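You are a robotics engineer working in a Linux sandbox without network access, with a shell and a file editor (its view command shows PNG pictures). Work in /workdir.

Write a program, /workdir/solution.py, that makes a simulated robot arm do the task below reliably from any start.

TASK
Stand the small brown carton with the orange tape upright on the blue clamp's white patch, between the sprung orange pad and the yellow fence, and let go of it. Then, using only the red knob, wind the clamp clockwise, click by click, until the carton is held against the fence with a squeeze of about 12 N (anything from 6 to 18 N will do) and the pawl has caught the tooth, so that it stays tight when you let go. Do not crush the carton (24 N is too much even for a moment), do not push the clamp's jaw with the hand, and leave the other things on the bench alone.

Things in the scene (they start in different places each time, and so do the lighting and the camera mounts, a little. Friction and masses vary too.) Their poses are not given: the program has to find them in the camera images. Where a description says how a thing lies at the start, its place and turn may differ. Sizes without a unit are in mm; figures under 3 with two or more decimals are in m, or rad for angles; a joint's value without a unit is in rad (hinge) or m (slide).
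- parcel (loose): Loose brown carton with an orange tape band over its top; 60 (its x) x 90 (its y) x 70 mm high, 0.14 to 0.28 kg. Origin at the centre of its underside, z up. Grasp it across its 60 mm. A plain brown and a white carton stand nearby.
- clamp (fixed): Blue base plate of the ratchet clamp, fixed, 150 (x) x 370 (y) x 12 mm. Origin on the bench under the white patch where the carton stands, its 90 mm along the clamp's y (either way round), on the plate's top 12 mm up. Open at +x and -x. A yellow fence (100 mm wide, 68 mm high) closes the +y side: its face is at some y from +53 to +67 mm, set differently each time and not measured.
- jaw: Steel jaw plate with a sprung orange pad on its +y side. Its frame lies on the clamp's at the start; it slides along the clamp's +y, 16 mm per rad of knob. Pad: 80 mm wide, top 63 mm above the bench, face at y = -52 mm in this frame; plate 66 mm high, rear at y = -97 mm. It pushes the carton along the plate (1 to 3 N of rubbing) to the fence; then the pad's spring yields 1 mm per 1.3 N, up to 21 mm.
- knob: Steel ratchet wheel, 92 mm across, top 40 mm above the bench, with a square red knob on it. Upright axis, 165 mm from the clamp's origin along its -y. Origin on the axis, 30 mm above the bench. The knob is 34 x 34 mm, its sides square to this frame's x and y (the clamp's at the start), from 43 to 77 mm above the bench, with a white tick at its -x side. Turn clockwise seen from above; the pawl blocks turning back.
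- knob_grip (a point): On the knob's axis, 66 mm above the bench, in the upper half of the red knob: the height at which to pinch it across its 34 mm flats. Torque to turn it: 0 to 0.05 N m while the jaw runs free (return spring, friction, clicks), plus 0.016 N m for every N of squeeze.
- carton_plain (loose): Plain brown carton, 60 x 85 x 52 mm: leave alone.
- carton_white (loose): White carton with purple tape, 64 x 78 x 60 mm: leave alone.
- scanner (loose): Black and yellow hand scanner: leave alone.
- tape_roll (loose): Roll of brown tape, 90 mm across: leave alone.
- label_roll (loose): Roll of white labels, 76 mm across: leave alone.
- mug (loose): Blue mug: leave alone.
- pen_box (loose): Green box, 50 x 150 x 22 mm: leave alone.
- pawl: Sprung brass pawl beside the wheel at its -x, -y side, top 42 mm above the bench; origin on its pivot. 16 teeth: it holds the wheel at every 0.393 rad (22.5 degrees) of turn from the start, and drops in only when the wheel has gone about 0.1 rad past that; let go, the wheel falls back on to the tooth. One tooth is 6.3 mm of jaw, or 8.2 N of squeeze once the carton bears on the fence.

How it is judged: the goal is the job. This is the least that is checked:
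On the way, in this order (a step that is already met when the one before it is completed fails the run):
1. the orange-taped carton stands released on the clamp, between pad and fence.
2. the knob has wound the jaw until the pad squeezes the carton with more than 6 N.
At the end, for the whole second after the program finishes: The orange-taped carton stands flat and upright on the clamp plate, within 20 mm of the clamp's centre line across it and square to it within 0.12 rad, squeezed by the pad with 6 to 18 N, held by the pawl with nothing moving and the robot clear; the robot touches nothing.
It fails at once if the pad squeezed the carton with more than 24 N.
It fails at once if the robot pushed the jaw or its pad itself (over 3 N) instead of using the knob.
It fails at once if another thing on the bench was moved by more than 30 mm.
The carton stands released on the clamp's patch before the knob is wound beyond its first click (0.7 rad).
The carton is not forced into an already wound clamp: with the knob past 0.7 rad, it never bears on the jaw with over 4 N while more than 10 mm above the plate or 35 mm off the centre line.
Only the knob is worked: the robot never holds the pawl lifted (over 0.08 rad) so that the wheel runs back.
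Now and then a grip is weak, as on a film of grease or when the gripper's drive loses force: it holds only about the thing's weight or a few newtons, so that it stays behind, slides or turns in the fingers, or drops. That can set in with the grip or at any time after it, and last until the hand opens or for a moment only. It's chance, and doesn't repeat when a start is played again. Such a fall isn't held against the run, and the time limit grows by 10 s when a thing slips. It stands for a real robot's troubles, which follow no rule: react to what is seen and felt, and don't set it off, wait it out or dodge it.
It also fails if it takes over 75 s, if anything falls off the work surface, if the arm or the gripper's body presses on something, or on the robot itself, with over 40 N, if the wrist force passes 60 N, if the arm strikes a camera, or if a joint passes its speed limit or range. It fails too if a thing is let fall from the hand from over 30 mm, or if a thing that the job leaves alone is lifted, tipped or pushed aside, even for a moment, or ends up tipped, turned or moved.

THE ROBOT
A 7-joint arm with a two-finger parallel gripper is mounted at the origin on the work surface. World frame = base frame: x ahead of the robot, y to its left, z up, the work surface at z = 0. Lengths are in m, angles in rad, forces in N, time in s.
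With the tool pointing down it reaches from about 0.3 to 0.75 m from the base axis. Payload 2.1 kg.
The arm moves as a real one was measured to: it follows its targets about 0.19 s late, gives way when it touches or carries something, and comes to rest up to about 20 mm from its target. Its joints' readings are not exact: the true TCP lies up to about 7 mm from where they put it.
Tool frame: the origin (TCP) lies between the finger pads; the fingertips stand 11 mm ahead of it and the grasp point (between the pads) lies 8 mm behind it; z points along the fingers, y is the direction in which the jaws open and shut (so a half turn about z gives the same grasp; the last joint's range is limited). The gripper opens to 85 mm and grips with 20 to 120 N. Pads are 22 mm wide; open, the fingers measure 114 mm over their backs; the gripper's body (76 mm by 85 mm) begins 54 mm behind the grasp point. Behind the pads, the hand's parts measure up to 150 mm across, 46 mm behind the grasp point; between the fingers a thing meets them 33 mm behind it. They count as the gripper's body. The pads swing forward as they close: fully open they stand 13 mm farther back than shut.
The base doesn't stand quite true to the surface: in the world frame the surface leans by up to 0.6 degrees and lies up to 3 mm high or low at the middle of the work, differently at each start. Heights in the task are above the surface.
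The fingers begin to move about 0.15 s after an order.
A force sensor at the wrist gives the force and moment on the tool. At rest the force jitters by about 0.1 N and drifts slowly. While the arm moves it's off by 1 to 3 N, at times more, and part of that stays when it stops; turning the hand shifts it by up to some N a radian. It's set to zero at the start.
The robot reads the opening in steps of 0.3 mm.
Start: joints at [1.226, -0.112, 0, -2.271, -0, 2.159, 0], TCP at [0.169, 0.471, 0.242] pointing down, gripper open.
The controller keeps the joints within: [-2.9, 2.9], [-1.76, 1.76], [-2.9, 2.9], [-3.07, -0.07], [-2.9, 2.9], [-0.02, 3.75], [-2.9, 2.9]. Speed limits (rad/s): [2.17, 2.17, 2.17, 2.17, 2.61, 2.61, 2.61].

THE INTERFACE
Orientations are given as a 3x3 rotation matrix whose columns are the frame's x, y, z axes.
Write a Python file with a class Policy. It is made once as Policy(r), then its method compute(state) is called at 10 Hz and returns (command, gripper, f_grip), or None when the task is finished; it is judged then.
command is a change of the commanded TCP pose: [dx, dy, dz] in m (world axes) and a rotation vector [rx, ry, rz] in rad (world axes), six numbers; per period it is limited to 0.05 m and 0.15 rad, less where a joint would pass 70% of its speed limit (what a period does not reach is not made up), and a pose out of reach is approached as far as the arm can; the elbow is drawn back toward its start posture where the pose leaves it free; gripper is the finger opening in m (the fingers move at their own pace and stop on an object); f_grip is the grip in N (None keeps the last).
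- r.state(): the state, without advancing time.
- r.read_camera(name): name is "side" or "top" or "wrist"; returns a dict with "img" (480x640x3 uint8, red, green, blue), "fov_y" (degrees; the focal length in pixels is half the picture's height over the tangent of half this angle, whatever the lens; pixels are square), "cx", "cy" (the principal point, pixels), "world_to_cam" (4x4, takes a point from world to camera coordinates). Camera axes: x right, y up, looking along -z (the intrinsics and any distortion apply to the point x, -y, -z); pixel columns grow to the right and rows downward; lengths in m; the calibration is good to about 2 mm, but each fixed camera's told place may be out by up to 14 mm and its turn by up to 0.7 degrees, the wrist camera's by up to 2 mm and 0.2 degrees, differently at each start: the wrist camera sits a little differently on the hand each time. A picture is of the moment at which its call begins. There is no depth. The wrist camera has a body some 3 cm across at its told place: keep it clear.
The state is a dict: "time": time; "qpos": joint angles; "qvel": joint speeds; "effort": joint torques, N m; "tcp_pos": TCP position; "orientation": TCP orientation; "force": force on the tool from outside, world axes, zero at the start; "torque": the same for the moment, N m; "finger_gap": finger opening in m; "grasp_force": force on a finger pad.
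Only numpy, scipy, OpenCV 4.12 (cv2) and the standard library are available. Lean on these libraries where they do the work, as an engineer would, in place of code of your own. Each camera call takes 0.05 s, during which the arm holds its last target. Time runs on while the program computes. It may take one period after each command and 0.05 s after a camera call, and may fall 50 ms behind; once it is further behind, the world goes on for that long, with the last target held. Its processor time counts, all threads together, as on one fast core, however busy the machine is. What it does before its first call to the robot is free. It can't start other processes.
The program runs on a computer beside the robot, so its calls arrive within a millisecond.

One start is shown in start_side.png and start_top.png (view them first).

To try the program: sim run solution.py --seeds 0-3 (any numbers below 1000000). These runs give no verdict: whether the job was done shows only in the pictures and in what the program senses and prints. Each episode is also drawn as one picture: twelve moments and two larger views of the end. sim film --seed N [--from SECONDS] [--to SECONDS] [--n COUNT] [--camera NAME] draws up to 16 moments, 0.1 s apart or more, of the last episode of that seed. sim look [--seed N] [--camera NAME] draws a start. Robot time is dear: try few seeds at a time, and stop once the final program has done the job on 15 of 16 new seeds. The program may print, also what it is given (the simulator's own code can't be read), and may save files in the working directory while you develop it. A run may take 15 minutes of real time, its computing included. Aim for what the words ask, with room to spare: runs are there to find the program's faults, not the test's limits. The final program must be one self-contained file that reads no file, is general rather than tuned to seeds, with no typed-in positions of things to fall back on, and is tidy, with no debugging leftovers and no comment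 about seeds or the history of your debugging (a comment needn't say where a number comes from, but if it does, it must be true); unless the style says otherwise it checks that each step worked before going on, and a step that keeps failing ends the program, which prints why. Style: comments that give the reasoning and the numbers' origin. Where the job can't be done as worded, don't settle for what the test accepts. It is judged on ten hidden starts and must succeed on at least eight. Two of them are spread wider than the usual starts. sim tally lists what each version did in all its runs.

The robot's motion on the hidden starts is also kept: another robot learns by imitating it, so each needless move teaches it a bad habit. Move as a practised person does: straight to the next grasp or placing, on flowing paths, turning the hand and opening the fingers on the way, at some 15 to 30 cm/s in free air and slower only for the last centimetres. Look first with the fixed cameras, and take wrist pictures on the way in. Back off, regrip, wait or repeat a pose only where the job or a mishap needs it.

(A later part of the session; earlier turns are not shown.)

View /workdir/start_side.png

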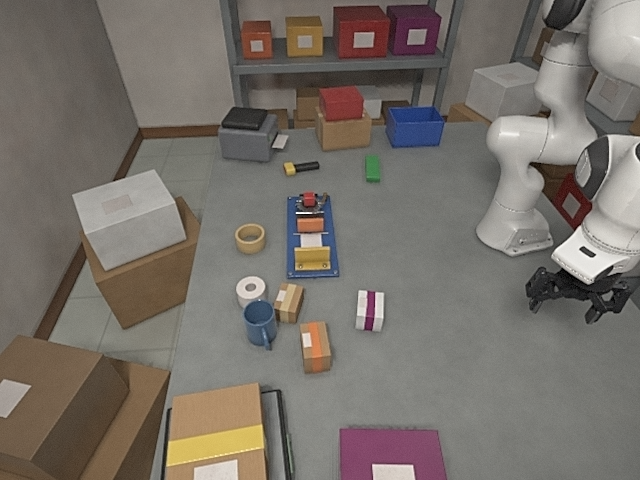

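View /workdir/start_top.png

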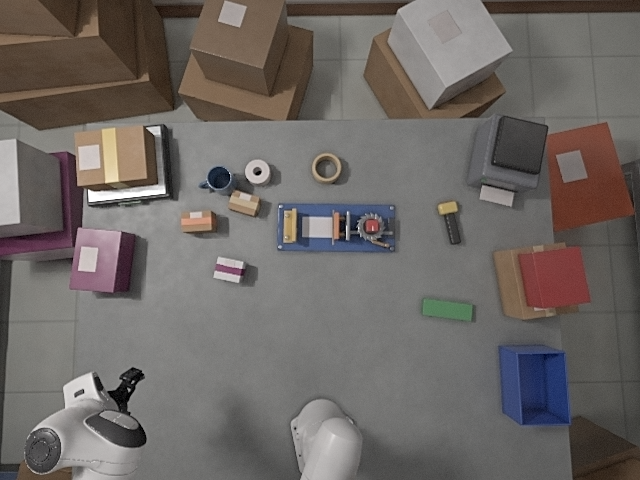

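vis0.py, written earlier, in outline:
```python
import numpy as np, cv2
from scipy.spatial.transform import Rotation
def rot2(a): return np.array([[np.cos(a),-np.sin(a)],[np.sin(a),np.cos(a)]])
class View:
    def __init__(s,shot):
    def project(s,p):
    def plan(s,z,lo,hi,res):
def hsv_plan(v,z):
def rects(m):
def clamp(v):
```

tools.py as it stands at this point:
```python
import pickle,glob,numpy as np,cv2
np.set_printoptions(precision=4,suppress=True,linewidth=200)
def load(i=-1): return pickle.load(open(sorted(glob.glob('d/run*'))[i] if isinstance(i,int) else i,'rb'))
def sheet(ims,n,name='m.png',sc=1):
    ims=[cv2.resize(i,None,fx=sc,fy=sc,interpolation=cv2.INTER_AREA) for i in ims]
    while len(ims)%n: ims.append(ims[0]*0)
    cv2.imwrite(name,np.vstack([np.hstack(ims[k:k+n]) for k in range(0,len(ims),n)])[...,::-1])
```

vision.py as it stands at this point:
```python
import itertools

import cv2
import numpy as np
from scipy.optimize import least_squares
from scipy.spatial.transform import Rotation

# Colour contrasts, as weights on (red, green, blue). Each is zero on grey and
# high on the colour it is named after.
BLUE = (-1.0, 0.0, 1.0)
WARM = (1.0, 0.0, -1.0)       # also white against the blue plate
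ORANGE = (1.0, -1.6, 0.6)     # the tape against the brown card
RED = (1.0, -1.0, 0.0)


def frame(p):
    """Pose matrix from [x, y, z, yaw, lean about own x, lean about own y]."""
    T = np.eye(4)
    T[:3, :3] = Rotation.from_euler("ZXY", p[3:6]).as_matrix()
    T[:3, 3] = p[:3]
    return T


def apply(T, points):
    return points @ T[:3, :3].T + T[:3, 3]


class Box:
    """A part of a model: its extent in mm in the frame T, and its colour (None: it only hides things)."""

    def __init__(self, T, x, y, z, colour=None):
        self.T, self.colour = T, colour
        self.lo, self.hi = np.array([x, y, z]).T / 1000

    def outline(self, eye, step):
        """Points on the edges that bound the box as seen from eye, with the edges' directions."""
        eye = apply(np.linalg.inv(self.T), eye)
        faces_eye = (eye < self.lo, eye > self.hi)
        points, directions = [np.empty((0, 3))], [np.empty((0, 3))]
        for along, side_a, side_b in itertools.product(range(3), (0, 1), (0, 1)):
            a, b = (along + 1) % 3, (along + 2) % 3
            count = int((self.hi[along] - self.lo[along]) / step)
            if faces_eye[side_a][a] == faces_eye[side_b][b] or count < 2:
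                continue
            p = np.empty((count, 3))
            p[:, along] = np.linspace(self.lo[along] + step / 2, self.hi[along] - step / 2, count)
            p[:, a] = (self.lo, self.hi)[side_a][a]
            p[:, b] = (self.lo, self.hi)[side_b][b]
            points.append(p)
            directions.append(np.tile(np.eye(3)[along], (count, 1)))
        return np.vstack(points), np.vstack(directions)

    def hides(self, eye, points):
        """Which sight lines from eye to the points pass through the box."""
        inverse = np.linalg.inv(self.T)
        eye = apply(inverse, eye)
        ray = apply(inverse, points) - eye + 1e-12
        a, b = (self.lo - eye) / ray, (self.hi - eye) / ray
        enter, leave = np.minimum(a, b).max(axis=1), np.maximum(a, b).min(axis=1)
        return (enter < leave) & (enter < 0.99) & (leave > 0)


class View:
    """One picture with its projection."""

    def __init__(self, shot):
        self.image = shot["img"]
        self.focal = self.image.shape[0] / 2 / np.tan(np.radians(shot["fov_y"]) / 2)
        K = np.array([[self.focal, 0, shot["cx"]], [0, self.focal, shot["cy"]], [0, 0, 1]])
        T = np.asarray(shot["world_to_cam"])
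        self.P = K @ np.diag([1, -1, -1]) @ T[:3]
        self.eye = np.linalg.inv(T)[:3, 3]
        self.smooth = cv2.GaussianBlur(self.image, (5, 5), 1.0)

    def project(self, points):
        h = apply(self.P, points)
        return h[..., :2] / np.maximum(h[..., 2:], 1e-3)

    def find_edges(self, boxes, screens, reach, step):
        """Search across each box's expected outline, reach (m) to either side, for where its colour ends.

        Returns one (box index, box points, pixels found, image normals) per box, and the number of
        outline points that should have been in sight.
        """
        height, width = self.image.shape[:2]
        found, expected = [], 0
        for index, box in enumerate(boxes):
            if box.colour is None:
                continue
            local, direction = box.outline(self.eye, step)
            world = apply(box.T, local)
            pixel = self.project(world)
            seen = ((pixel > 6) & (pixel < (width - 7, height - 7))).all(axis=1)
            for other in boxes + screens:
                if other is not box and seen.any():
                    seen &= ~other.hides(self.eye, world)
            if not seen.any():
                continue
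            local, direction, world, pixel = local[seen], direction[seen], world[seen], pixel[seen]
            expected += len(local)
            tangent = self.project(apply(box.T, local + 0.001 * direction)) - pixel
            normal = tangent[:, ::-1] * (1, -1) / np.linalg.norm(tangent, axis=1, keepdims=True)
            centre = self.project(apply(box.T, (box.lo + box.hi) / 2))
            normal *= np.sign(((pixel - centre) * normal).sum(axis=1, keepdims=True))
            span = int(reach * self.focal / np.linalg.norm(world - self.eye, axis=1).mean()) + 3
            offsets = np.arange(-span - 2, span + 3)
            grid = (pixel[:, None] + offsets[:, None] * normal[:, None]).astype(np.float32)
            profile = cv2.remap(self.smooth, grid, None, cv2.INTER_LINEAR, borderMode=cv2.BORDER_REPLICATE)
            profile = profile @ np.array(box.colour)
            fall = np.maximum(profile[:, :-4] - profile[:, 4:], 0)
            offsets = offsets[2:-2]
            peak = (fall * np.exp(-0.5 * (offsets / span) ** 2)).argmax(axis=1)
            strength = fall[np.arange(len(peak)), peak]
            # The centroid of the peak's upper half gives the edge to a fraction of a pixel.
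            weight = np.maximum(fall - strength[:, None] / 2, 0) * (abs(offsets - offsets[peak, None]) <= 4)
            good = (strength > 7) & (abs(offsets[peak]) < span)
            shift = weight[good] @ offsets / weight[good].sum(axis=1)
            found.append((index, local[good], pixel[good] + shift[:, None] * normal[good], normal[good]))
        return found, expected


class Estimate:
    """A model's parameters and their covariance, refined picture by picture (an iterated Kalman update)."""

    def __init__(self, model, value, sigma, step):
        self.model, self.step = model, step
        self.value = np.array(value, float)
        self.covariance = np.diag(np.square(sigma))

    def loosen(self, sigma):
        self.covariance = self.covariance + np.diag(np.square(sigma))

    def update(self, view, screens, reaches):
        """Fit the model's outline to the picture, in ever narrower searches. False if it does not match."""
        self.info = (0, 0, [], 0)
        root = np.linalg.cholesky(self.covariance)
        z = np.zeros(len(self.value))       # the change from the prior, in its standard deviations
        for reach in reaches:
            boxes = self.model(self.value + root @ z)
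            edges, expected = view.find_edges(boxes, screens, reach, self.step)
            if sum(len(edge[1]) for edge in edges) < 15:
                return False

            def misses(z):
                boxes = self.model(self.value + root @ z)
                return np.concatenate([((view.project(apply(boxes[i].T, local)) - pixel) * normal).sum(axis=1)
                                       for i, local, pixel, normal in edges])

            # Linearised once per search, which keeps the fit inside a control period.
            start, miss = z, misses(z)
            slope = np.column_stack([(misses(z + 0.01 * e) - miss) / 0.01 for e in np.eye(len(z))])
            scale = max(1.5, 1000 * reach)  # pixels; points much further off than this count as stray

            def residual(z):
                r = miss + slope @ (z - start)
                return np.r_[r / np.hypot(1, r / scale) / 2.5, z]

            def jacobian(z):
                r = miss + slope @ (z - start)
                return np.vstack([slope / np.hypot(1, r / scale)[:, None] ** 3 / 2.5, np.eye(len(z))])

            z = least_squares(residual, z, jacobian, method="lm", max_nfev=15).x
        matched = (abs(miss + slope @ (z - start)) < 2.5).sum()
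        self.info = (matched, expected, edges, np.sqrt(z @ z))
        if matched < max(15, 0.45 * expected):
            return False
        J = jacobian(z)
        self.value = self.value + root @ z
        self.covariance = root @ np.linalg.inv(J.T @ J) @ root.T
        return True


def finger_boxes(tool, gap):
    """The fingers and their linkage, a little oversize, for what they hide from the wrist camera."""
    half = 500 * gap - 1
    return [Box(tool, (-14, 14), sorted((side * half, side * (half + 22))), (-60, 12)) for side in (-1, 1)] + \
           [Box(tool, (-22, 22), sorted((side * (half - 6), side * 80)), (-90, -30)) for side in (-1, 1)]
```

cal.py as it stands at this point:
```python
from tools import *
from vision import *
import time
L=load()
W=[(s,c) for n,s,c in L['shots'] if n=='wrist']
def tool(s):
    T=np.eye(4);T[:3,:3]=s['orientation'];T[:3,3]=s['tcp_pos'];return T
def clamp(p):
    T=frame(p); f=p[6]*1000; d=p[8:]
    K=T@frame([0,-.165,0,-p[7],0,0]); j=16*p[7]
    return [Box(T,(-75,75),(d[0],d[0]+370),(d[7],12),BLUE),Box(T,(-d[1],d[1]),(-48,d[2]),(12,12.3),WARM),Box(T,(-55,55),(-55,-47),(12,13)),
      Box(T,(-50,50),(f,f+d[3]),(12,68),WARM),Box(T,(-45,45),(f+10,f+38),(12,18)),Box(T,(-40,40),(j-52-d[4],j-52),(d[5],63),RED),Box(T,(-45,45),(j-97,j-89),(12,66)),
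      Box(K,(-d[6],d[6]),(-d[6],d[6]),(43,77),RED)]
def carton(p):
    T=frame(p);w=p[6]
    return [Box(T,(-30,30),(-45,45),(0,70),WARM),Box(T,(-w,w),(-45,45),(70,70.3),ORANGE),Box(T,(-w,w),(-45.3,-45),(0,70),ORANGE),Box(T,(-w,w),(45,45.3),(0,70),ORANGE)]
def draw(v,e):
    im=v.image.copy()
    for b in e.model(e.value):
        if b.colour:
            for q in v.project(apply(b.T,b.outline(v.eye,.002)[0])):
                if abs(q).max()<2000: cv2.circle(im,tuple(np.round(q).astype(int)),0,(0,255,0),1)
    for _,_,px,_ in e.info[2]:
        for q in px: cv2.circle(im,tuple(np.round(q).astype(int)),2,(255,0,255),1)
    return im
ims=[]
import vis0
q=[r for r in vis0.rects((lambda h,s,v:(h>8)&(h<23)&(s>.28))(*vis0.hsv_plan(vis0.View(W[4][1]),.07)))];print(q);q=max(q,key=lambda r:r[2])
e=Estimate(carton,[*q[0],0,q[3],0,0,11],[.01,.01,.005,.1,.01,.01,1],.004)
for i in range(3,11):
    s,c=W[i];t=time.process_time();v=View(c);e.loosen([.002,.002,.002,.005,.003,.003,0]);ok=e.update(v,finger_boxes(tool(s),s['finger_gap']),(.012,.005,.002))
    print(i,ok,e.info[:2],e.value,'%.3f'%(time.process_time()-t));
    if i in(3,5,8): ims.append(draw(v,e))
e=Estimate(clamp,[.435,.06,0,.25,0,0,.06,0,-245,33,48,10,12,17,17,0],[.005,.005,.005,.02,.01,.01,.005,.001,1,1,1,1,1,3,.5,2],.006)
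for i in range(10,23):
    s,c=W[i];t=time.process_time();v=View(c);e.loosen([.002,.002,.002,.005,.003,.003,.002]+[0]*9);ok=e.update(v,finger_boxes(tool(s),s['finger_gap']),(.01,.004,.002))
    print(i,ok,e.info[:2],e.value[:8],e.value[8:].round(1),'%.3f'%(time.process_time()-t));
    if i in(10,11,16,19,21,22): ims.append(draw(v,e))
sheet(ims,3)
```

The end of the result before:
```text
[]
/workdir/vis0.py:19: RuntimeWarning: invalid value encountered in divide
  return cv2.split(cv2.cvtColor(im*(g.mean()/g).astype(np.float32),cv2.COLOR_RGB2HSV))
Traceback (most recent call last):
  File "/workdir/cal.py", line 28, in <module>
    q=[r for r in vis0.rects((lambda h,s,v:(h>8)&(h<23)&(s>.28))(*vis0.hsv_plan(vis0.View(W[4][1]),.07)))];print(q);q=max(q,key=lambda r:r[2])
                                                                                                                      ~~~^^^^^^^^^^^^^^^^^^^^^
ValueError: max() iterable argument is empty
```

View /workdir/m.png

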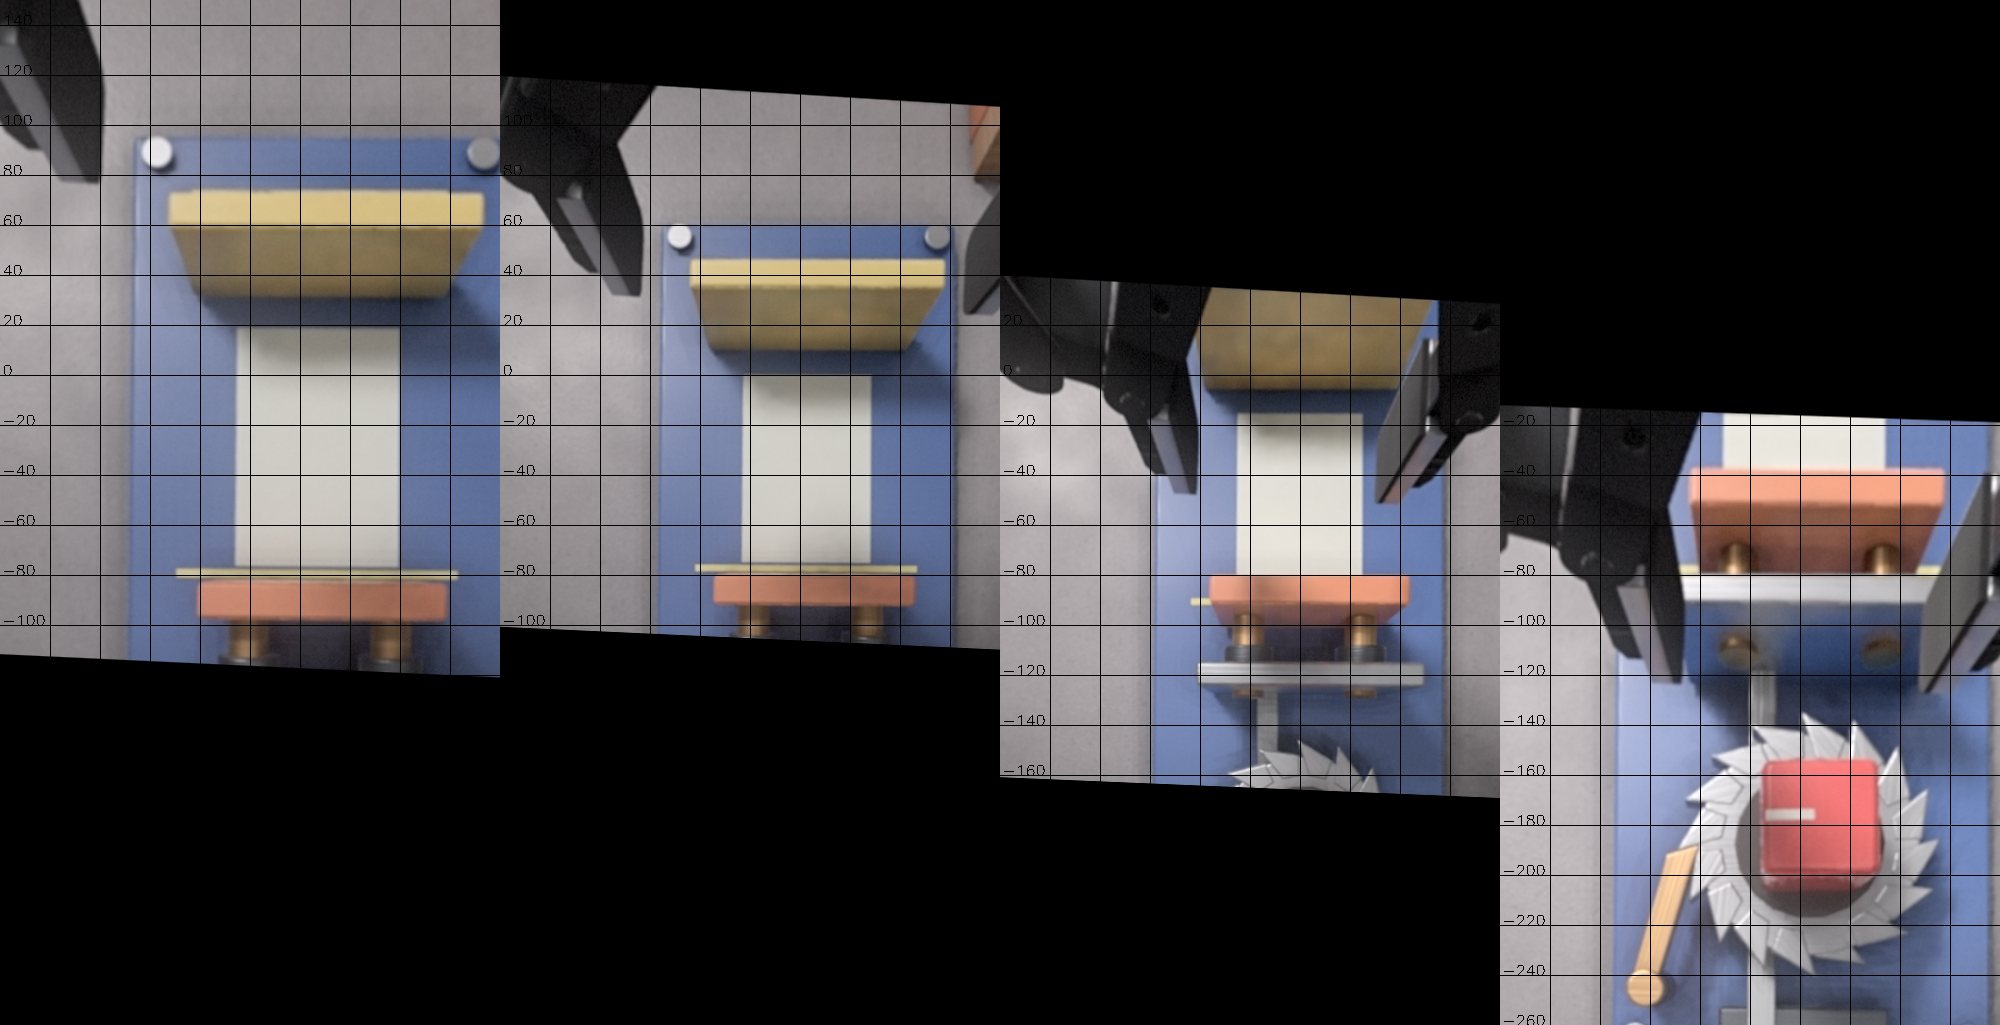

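```bash
cd /workdir; python3 - <<'E'
s=open('vision.py').read()
a=s.index("    def find_edges"); b=s.index("class Estimate")
s=s[:a]+'''    def sample(self, pixels, colour):
        values = cv2.remap(self.smooth, pixels.astype(np.float32), None, cv2.INTER_LINEAR,
                           borderMode=cv2.BORDER_REPLICATE)
        return values @ np.array(colour, np.float32)

    def trace(self, boxes, screens, step):
        """For each coloured box, its outline where that is in the picture and not hidden.

        Yields the box's index, the points in the box's frame, their pixels, the outward normals
        in the picture, and the pixels per metre at that distance.
        """
        height, width = self.image.shape[:2]
        for index, box in enumerate(boxes):
            if box.colour is None:
                continue
            local, direction = box.outline(self.eye, step)
            world = apply(box.T, local)
            pixel = self.project(world)
            seen = ((pixel > 6) & (pixel < (width - 7, height - 7))).all(axis=1)
            for other in boxes + screens:
                if other is not box and seen.any():
                    seen &= ~other.hides(self.eye, world)
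            if not seen.any():
                continue
            local, direction, world, pixel = local[seen], direction[seen], world[seen], pixel[seen]
            tangent = self.project(apply(box.T, local + 0.001 * direction)) - pixel
            normal = tangent[:, ::-1] * (1, -1) / np.linalg.norm(tangent, axis=1, keepdims=True)
            centre = self.project(apply(box.T, (box.lo + box.hi) / 2))
            normal *= np.sign(((pixel - centre) * normal).sum(axis=1, keepdims=True))
            yield index, local, pixel, normal, self.focal / np.linalg.norm(world - self.eye, axis=1).mean()

    def best_shift(self, boxes, screens, step, radius):
        """The level shift of the model, within radius, that puts each colour inside its outline and not outside."""
        ticks = np.arange(-radius, radius + 0.001, 0.003)
        shifts = np.array(list(itertools.product(ticks, ticks, [0.0])))
        score = np.zeros(len(shifts))
        for index, local, _, normal, scale in self.trace(boxes, screens, step):
            box = boxes[index]
            pixel = self.project(apply(box.T, local) + shifts[:, None])
            across = 0.003 * scale * normal
            contrast = self.sample(pixel - across, box.colour) - self.sample(pixel + across, box.colour)
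            score += np.tanh(contrast / 25).sum(axis=1)
        return shifts[score.argmax()]

    def find_edges(self, boxes, screens, step, reach):
        """Search across each box's expected outline, reach (m) to either side, for where its colour ends.

        Returns (box index, box points, pixels found, normals) per box, and the number of outline
        points that should have been in sight.
        """
        found, expected = [], 0
        for index, local, pixel, normal, scale in self.trace(boxes, screens, step):
            expected += len(local)
            span = int(reach * scale) + 3
            offsets = np.arange(-span - 2, span + 3)
            profile = self.sample(pixel[:, None] + offsets[:, None] * normal[:, None], boxes[index].colour)
            fall = np.maximum(profile[:, :-4] - profile[:, 4:], 0)
            offsets = offsets[2:-2]
            peak = (fall * np.exp(-0.5 * (offsets / span) ** 2)).argmax(axis=1)
            strength = fall[np.arange(len(peak)), peak]
            # The centroid of the peak's upper half gives the edge to a fraction of a pixel.
            weight = np.maximum(fall - strength[:, None] / 2, 0) * (abs(offsets - offsets[peak, None]) <= 4)
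            good = (strength > 7) & (abs(offsets[peak]) < span)
            shift = weight[good] @ offsets / weight[good].sum(axis=1)
            found.append((index, local[good], pixel[good] + shift[:, None] * normal[good], normal[good]))
        return found, expected


'''+s[b:]
s=s.replace("view.find_edges(boxes, screens, reach, self.step)","view.find_edges(boxes, screens, self.step, reach)")
s=s.replace("def update(self, view, screens, reaches):","def update(self, view, screens, reaches, search=0.0):")
s=s.replace("        for reach in reaches:","""        if search:
            shift = view.best_shift(self.model(self.value), screens, 2 * self.step, search)
            z = np.linalg.solve(root, np.r_[shift, z[3:]])
        for reach in reaches:""")
open('vision.py','w').write(s)
s=open('cal.py').read()
a=s.index("import vis0");b=s.index("e=Estimate(carton")
s=s[:a]+s[b:]
s=s.replace("[*q[0],0,q[3],0,0,11],[.01,.01","[.5215,.298,0,1.906,0,0,11],[.02,.02").replace("(.012,.005,.002))","(.006,.002),.036*(i<5))").replace("(.01,.004,.002))","(.006,.002),.03*(i<12))").replace("[.005,.005,.005,.02,","[.02,.02,.005,.02,")
open('cal.py','w').write(s)
E
rm m.png; OMP_NUM_THREADS=1 python3 cal.py
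```

View /workdir/m.png

```text
3 True (np.int64(131), 141) [ 0.5463  0.2785  0.0026  1.8465 -0.002   0.0055 11.    ] 0.145
4 True (np.int64(193), 212) [ 0.5439  0.2767  0.0031  1.8482 -0.0045  0.0087 11.    ] 0.123
5 True (np.int64(194), 212) [ 0.5438  0.2767  0.003   1.8488 -0.0048  0.0099 11.    ] 0.017
6 True (np.int64(182), 200) [ 0.5432  0.2772  0.0029  1.8494 -0.0051  0.0106 11.    ] 0.017
7 True (np.int64(179), 197) [ 0.5427  0.2776  0.0028  1.8498 -0.0057  0.0106 11.    ] 0.015
8 True (np.int64(180), 198) [ 0.5427  0.2776  0.0028  1.85   -0.0061  0.0104 11.    ] 0.015
9 True (np.int64(180), 199) [ 0.5431  0.2783  0.0031  1.8491 -0.0069  0.0095 11.    ] 0.019
10 True (np.int64(111), 131) [ 0.5438  0.28    0.0022  1.8466 -0.0078  0.0103 11.    ] 0.014
10 True (np.int64(83), 95) [ 0.4607  0.0661  0.0001  0.2418  0.0026 -0.0006  0.06    0.    ] [-245.   33.   48.   10.   12.   17.   17.    0.] 0.026
11 True (np.int64(123), 147) [0.4607 0.0673 0.0007 0.2422 0.001  0.0004 0.06   0.    ] [-245.   33.   48.   10.   12.   17.   17.    0.] 0.064
12 True (np.int64(127), 149) [ 0.4606  0.0673  0.0008  0.2421 -0.001   0.001   0.06    0.    ] [-245.   33.   48.   10.   12.   17.   17.    0.] 0.064
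13 True (np.int64(168), 215) [ 0.4594  0.0664  0.0005  0.2431 -0.0049  0.0022  0.06    0.    ] [-245.   33.   48.   10.   12.   17.   17.    0.] 0.029
14 True (np.int64(208), 241) [ 0.4588  0.0655  0.0006  0.2426 -0.0054  0.0023  0.06    0.    ] [-245.   33.   48.   10.   12.   17.   17.    0.] 0.031
15 True (np.int64(201), 235) [ 0.4587  0.0656  0.0007  0.2424 -0.0055  0.0021  0.06    0.    ] [-245.   33.   48.   10.   12.   17.   17.    0.] 0.022
16 True (np.int64(193), 227) [ 0.4582  0.0666  0.0009  0.2433 -0.005   0.0026  0.06    0.    ] [-245.   33.   48.   10.   12.   17.   17.    0.] 0.021
17 True (np.int64(178), 218) [ 0.4578  0.0672  0.0008  0.2439 -0.0043  0.0029  0.06    0.    ] [-245.   33.   48.   10.   12.   17.   17.    0.] 0.067
18 True (np.int64(158), 184) [ 0.4577  0.0673  0.0007  0.2431 -0.004   0.0037  0.06    0.    ] [-245.   33.   48.   10.   12.   17.   17.    0.] 0.023
19 True (np.int64(131), 139) [ 0.4561  0.067   0.0006  0.2437 -0.0026  0.0034  0.06    0.    ] [-245.   33.   48.   10.   12.   17.   17.    0.] 0.023
20 True (np.int64(108), 114) [ 0.4541  0.0656 -0.      0.2441 -0.0038  0.0036  0.06   -0.    ] [-245.   33.   48.   10.   12.   17.   17.    0.] 0.056
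21 True (np.int64(112), 121) [ 0.4536  0.0642  0.0003  0.2433 -0.0062  0.0034  0.06   -0.    ] [-245.   33.   48.   10.   12.   17.   17.    0.] 0.021
22 True (np.int64(132), 169) [ 0.4494  0.0624 -0.0012  0.2445 -0.012   0.0064  0.06   -0.    ] [-245.   33.   48.   10.   12.   17.   17.    0.] 0.064
```

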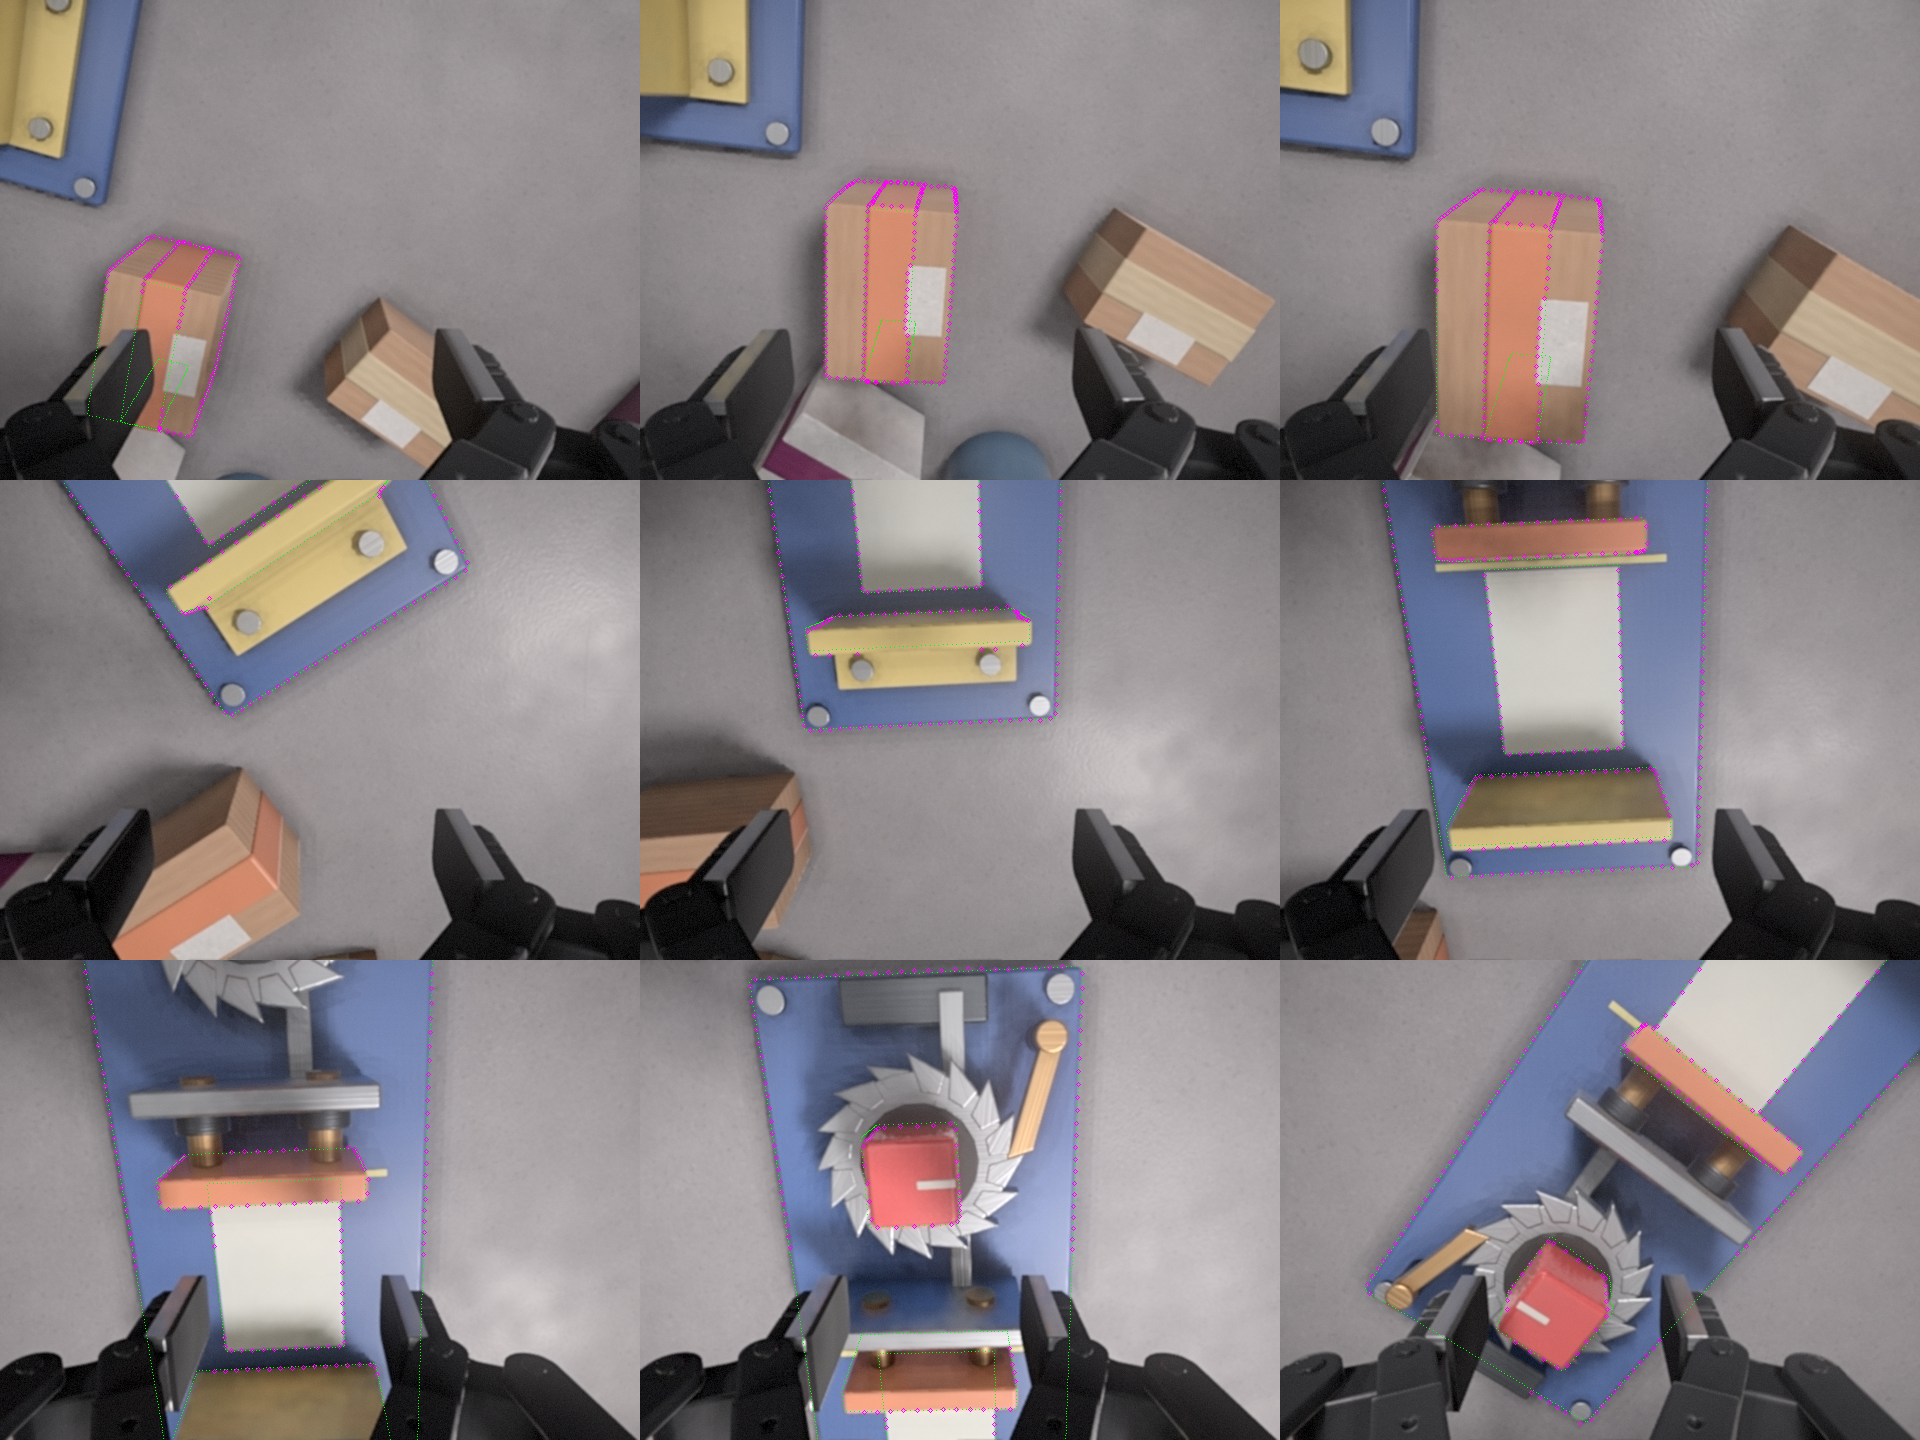

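```bash
cd /workdir; python3 - <<'E'
s=open('vision.py').read()
a=s.index("    def outline"); b=s.index("    def hides")
s=s[:a]+'''    def place(self, shares):
        """World points from shares (0 to 1) of the box's extent."""
        return apply(self.T, self.lo + shares * (self.hi - self.lo))

    def outline(self, eye, step):
        """Points, as shares, on the edges that bound the box as seen from eye, with the edges' directions."""
        eye = apply(np.linalg.inv(self.T), eye)
        faces_eye = (eye < self.lo, eye > self.hi)
        points, directions = [np.empty((0, 3))], [np.empty((0, 3))]
        for along, side_a, side_b in itertools.product(range(3), (0, 1), (0, 1)):
            a, b = (along + 1) % 3, (along + 2) % 3
            count = int((self.hi[along] - self.lo[along]) / step)
            if faces_eye[side_a][a] == faces_eye[side_b][b] or count == 0:
                continue
            p = np.empty((count, 3))
            p[:, along], p[:, a], p[:, b] = (np.arange(count) + 0.5) / count, side_a, side_b
            points.append(p)
            directions.append(np.tile(np.eye(3)[along], (count, 1)))
        return np.vstack(points), np.vstack(directions)

'''+s[b:]
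s=s.replace("apply(box.T, local + 0.001 * direction)","box.place(local + 0.01 * direction)").replace("apply(box.T, local)","box.place(local)").replace("apply(boxes[i].T, local)","boxes[i].place(local)").replace("apply(box.T, (box.lo + box.hi) / 2)","box.place(0.5)")
s=s.replace("local","shares").replace("the points in the box's frame,","the points as shares of the box,")
open('vision.py','w').write(s)
s=open('cal.py').read()
s=s.replace("apply(b.T,b.outline(v.eye,.002)[0])","b.place(b.outline(v.eye,.002)[0])").replace(".003,.003,.002]+",".003,.003,.0005]+")
open('cal.py','w').write(s)
E
export OPENBLAS_NUM_THREADS=1; python3 cal.py
cat > lag.py <<'E'
from tools import *
from scipy.optimize import least_squares
L=load();S=L['steps']
t=np.array([s[0]['time'] for s in S]);X=np.array([[*s[0]['tcp_pos'],np.arctan2(s[0]['orientation'][1,0],s[0]['orientation'][0,0])] for s in S]);X[:,3]=np.unwrap(X[:,3])
U=X[0]+np.cumsum([s[1][0][[0,1,2,5]] for s in S[:-1]],0); tu=t[1:]-.1
def sim(d,tau,k):
    tt=np.arange(0,t[-1],.005); u=np.r_[X[0,k],U[:,k]][np.searchsorted(tu,tt-d+1e-6)]
    from scipy.signal import lfilter
    a=np.exp(-.005/tau); y=lfilter([1-a],[1,-a],u-u[0])+u[0]; return np.interp(t,tt,y)
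for k in range(4):
    r=sorted((np.std(np.diff(sim(d,tau,k)-X[:,k])),d,tau) for d in np.arange(0,.2,.01) for tau in np.arange(.02,.25,.01));print(k,r[0])
E
python3 lag.py
```

```text
3 True (np.int64(131), 141) [ 0.5464  0.2785  0.0024  1.8465 -0.0019  0.0049 11.0862] 0.128
4 True (np.int64(193), 212) [ 0.5439  0.2767  0.0031  1.8482 -0.0048  0.0086 11.0027] 0.089
5 True (np.int64(193), 212) [ 0.5439  0.2767  0.003   1.849  -0.005   0.0097 10.9866] 0.015
6 True (np.int64(181), 200) [ 0.5432  0.2772  0.0029  1.8495 -0.0055  0.0103 10.9746] 0.014
7 True (np.int64(178), 197) [ 0.5427  0.2776  0.0029  1.8497 -0.0061  0.0103 10.9693] 0.015
8 True (np.int64(179), 198) [ 0.5427  0.2777  0.0028  1.8502 -0.0063  0.0103 10.9698] 0.014
9 True (np.int64(181), 199) [ 0.543   0.2783  0.0031  1.8491 -0.0074  0.0093 10.9563] 0.022
10 True (np.int64(112), 131) [ 0.5438  0.28    0.0023  1.8465 -0.0081  0.01   10.9481] 0.014
10 True (np.int64(91), 95) [ 0.4609  0.0656  0.      0.2421  0.0012 -0.0017  0.0603  0.    ] [-244.4   32.7   47.4   10.7   12.    17.    17.     0. ] 0.025
11 True (np.int64(129), 146) [ 0.4607  0.0672  0.001   0.242  -0.008  -0.0031  0.0603  0.    ] [-244.5   32.7   47.5   11.    12.    17.    17.     0. ] 0.051
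12 True (np.int64(136), 149) [ 0.4606  0.0671  0.0013  0.2418 -0.0128 -0.0035  0.0602  0.    ] [-244.5   32.7   47.5   11.1   12.    17.    17.     0. ] 0.054
13 True (np.int64(194), 216) [ 0.4596  0.0651  0.0008  0.242  -0.011  -0.0042  0.0618 -0.    ] [-243.5   32.7   48.6   11.    12.    17.3   17.     0. ] 0.024
14 True (np.int64(228), 240) [ 0.459   0.0646  0.0006  0.2418 -0.0139 -0.0037  0.0622 -0.    ] [-243.3   32.7   48.8   11.1   11.5   16.9   17.     0. ] 0.022
15 True (np.int64(223), 235) [ 0.459   0.0646  0.0005  0.242  -0.0147 -0.0034  0.0623 -0.    ] [-243.3   32.7   49.    11.1   11.5   16.9   17.     0. ] 0.021
16 True (np.int64(213), 225) [ 0.4584  0.0657  0.0006  0.2435 -0.0137 -0.0027  0.0623 -0.    ] [-243.2   32.7   49.1   11.    11.5   16.9   17.     0. ] 0.022
17 True (np.int64(205), 217) [ 0.458   0.0663  0.0006  0.2443 -0.0128 -0.0024  0.0624 -0.    ] [-243.2   32.7   49.2   11.    11.5   16.9   17.     0. ] 0.085
18 True (np.int64(173), 184) [ 0.4579  0.0665  0.0003  0.2436 -0.0137 -0.0018  0.0623 -0.    ] [-243.2   32.7   49.2   10.9   11.6   17.    17.     0. ] 0.026
19 True (np.int64(129), 135) [ 0.4563  0.0663 -0.0003  0.2435 -0.0131 -0.0012  0.0623 -0.    ] [-243.2   32.7   49.2   10.9   11.6   16.9   17.     0. ] 0.025
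20 True (np.int64(113), 115) [ 0.4543  0.0651 -0.0008  0.2431 -0.0117  0.0004  0.0623 -0.    ] [-243.2   32.7   49.2   10.9   11.6   16.9   16.7    0. ] 0.082
21 True (np.int64(96), 123) [ 0.4535  0.0644 -0.0007  0.2434 -0.0115  0.0003  0.0622 -0.0001] [-243.4   32.7   49.1   10.9   11.6   17.    16.6    0. ] 0.023
22 True (np.int64(129), 167) [ 0.4497  0.0623 -0.0015  0.2429 -0.0145  0.0032  0.0622 -0.    ] [-243.4   32.7   49.1   10.9   11.5   17.1   16.6    0. ] 0.069
0 (np.float64(0.0006927035373860659), np.float64(0.17), np.float64(0.10999999999999999))
1 (np.float64(0.000745965668506847), np.float64(0.17), np.float64(0.09))
2 (np.float64(0.0005592218349689405), np.float64(0.18), np.float64(0.13999999999999999))
3 (np.float64(0.002166620122801599), np.float64(0.15), np.float64(0.11999999999999998))
```

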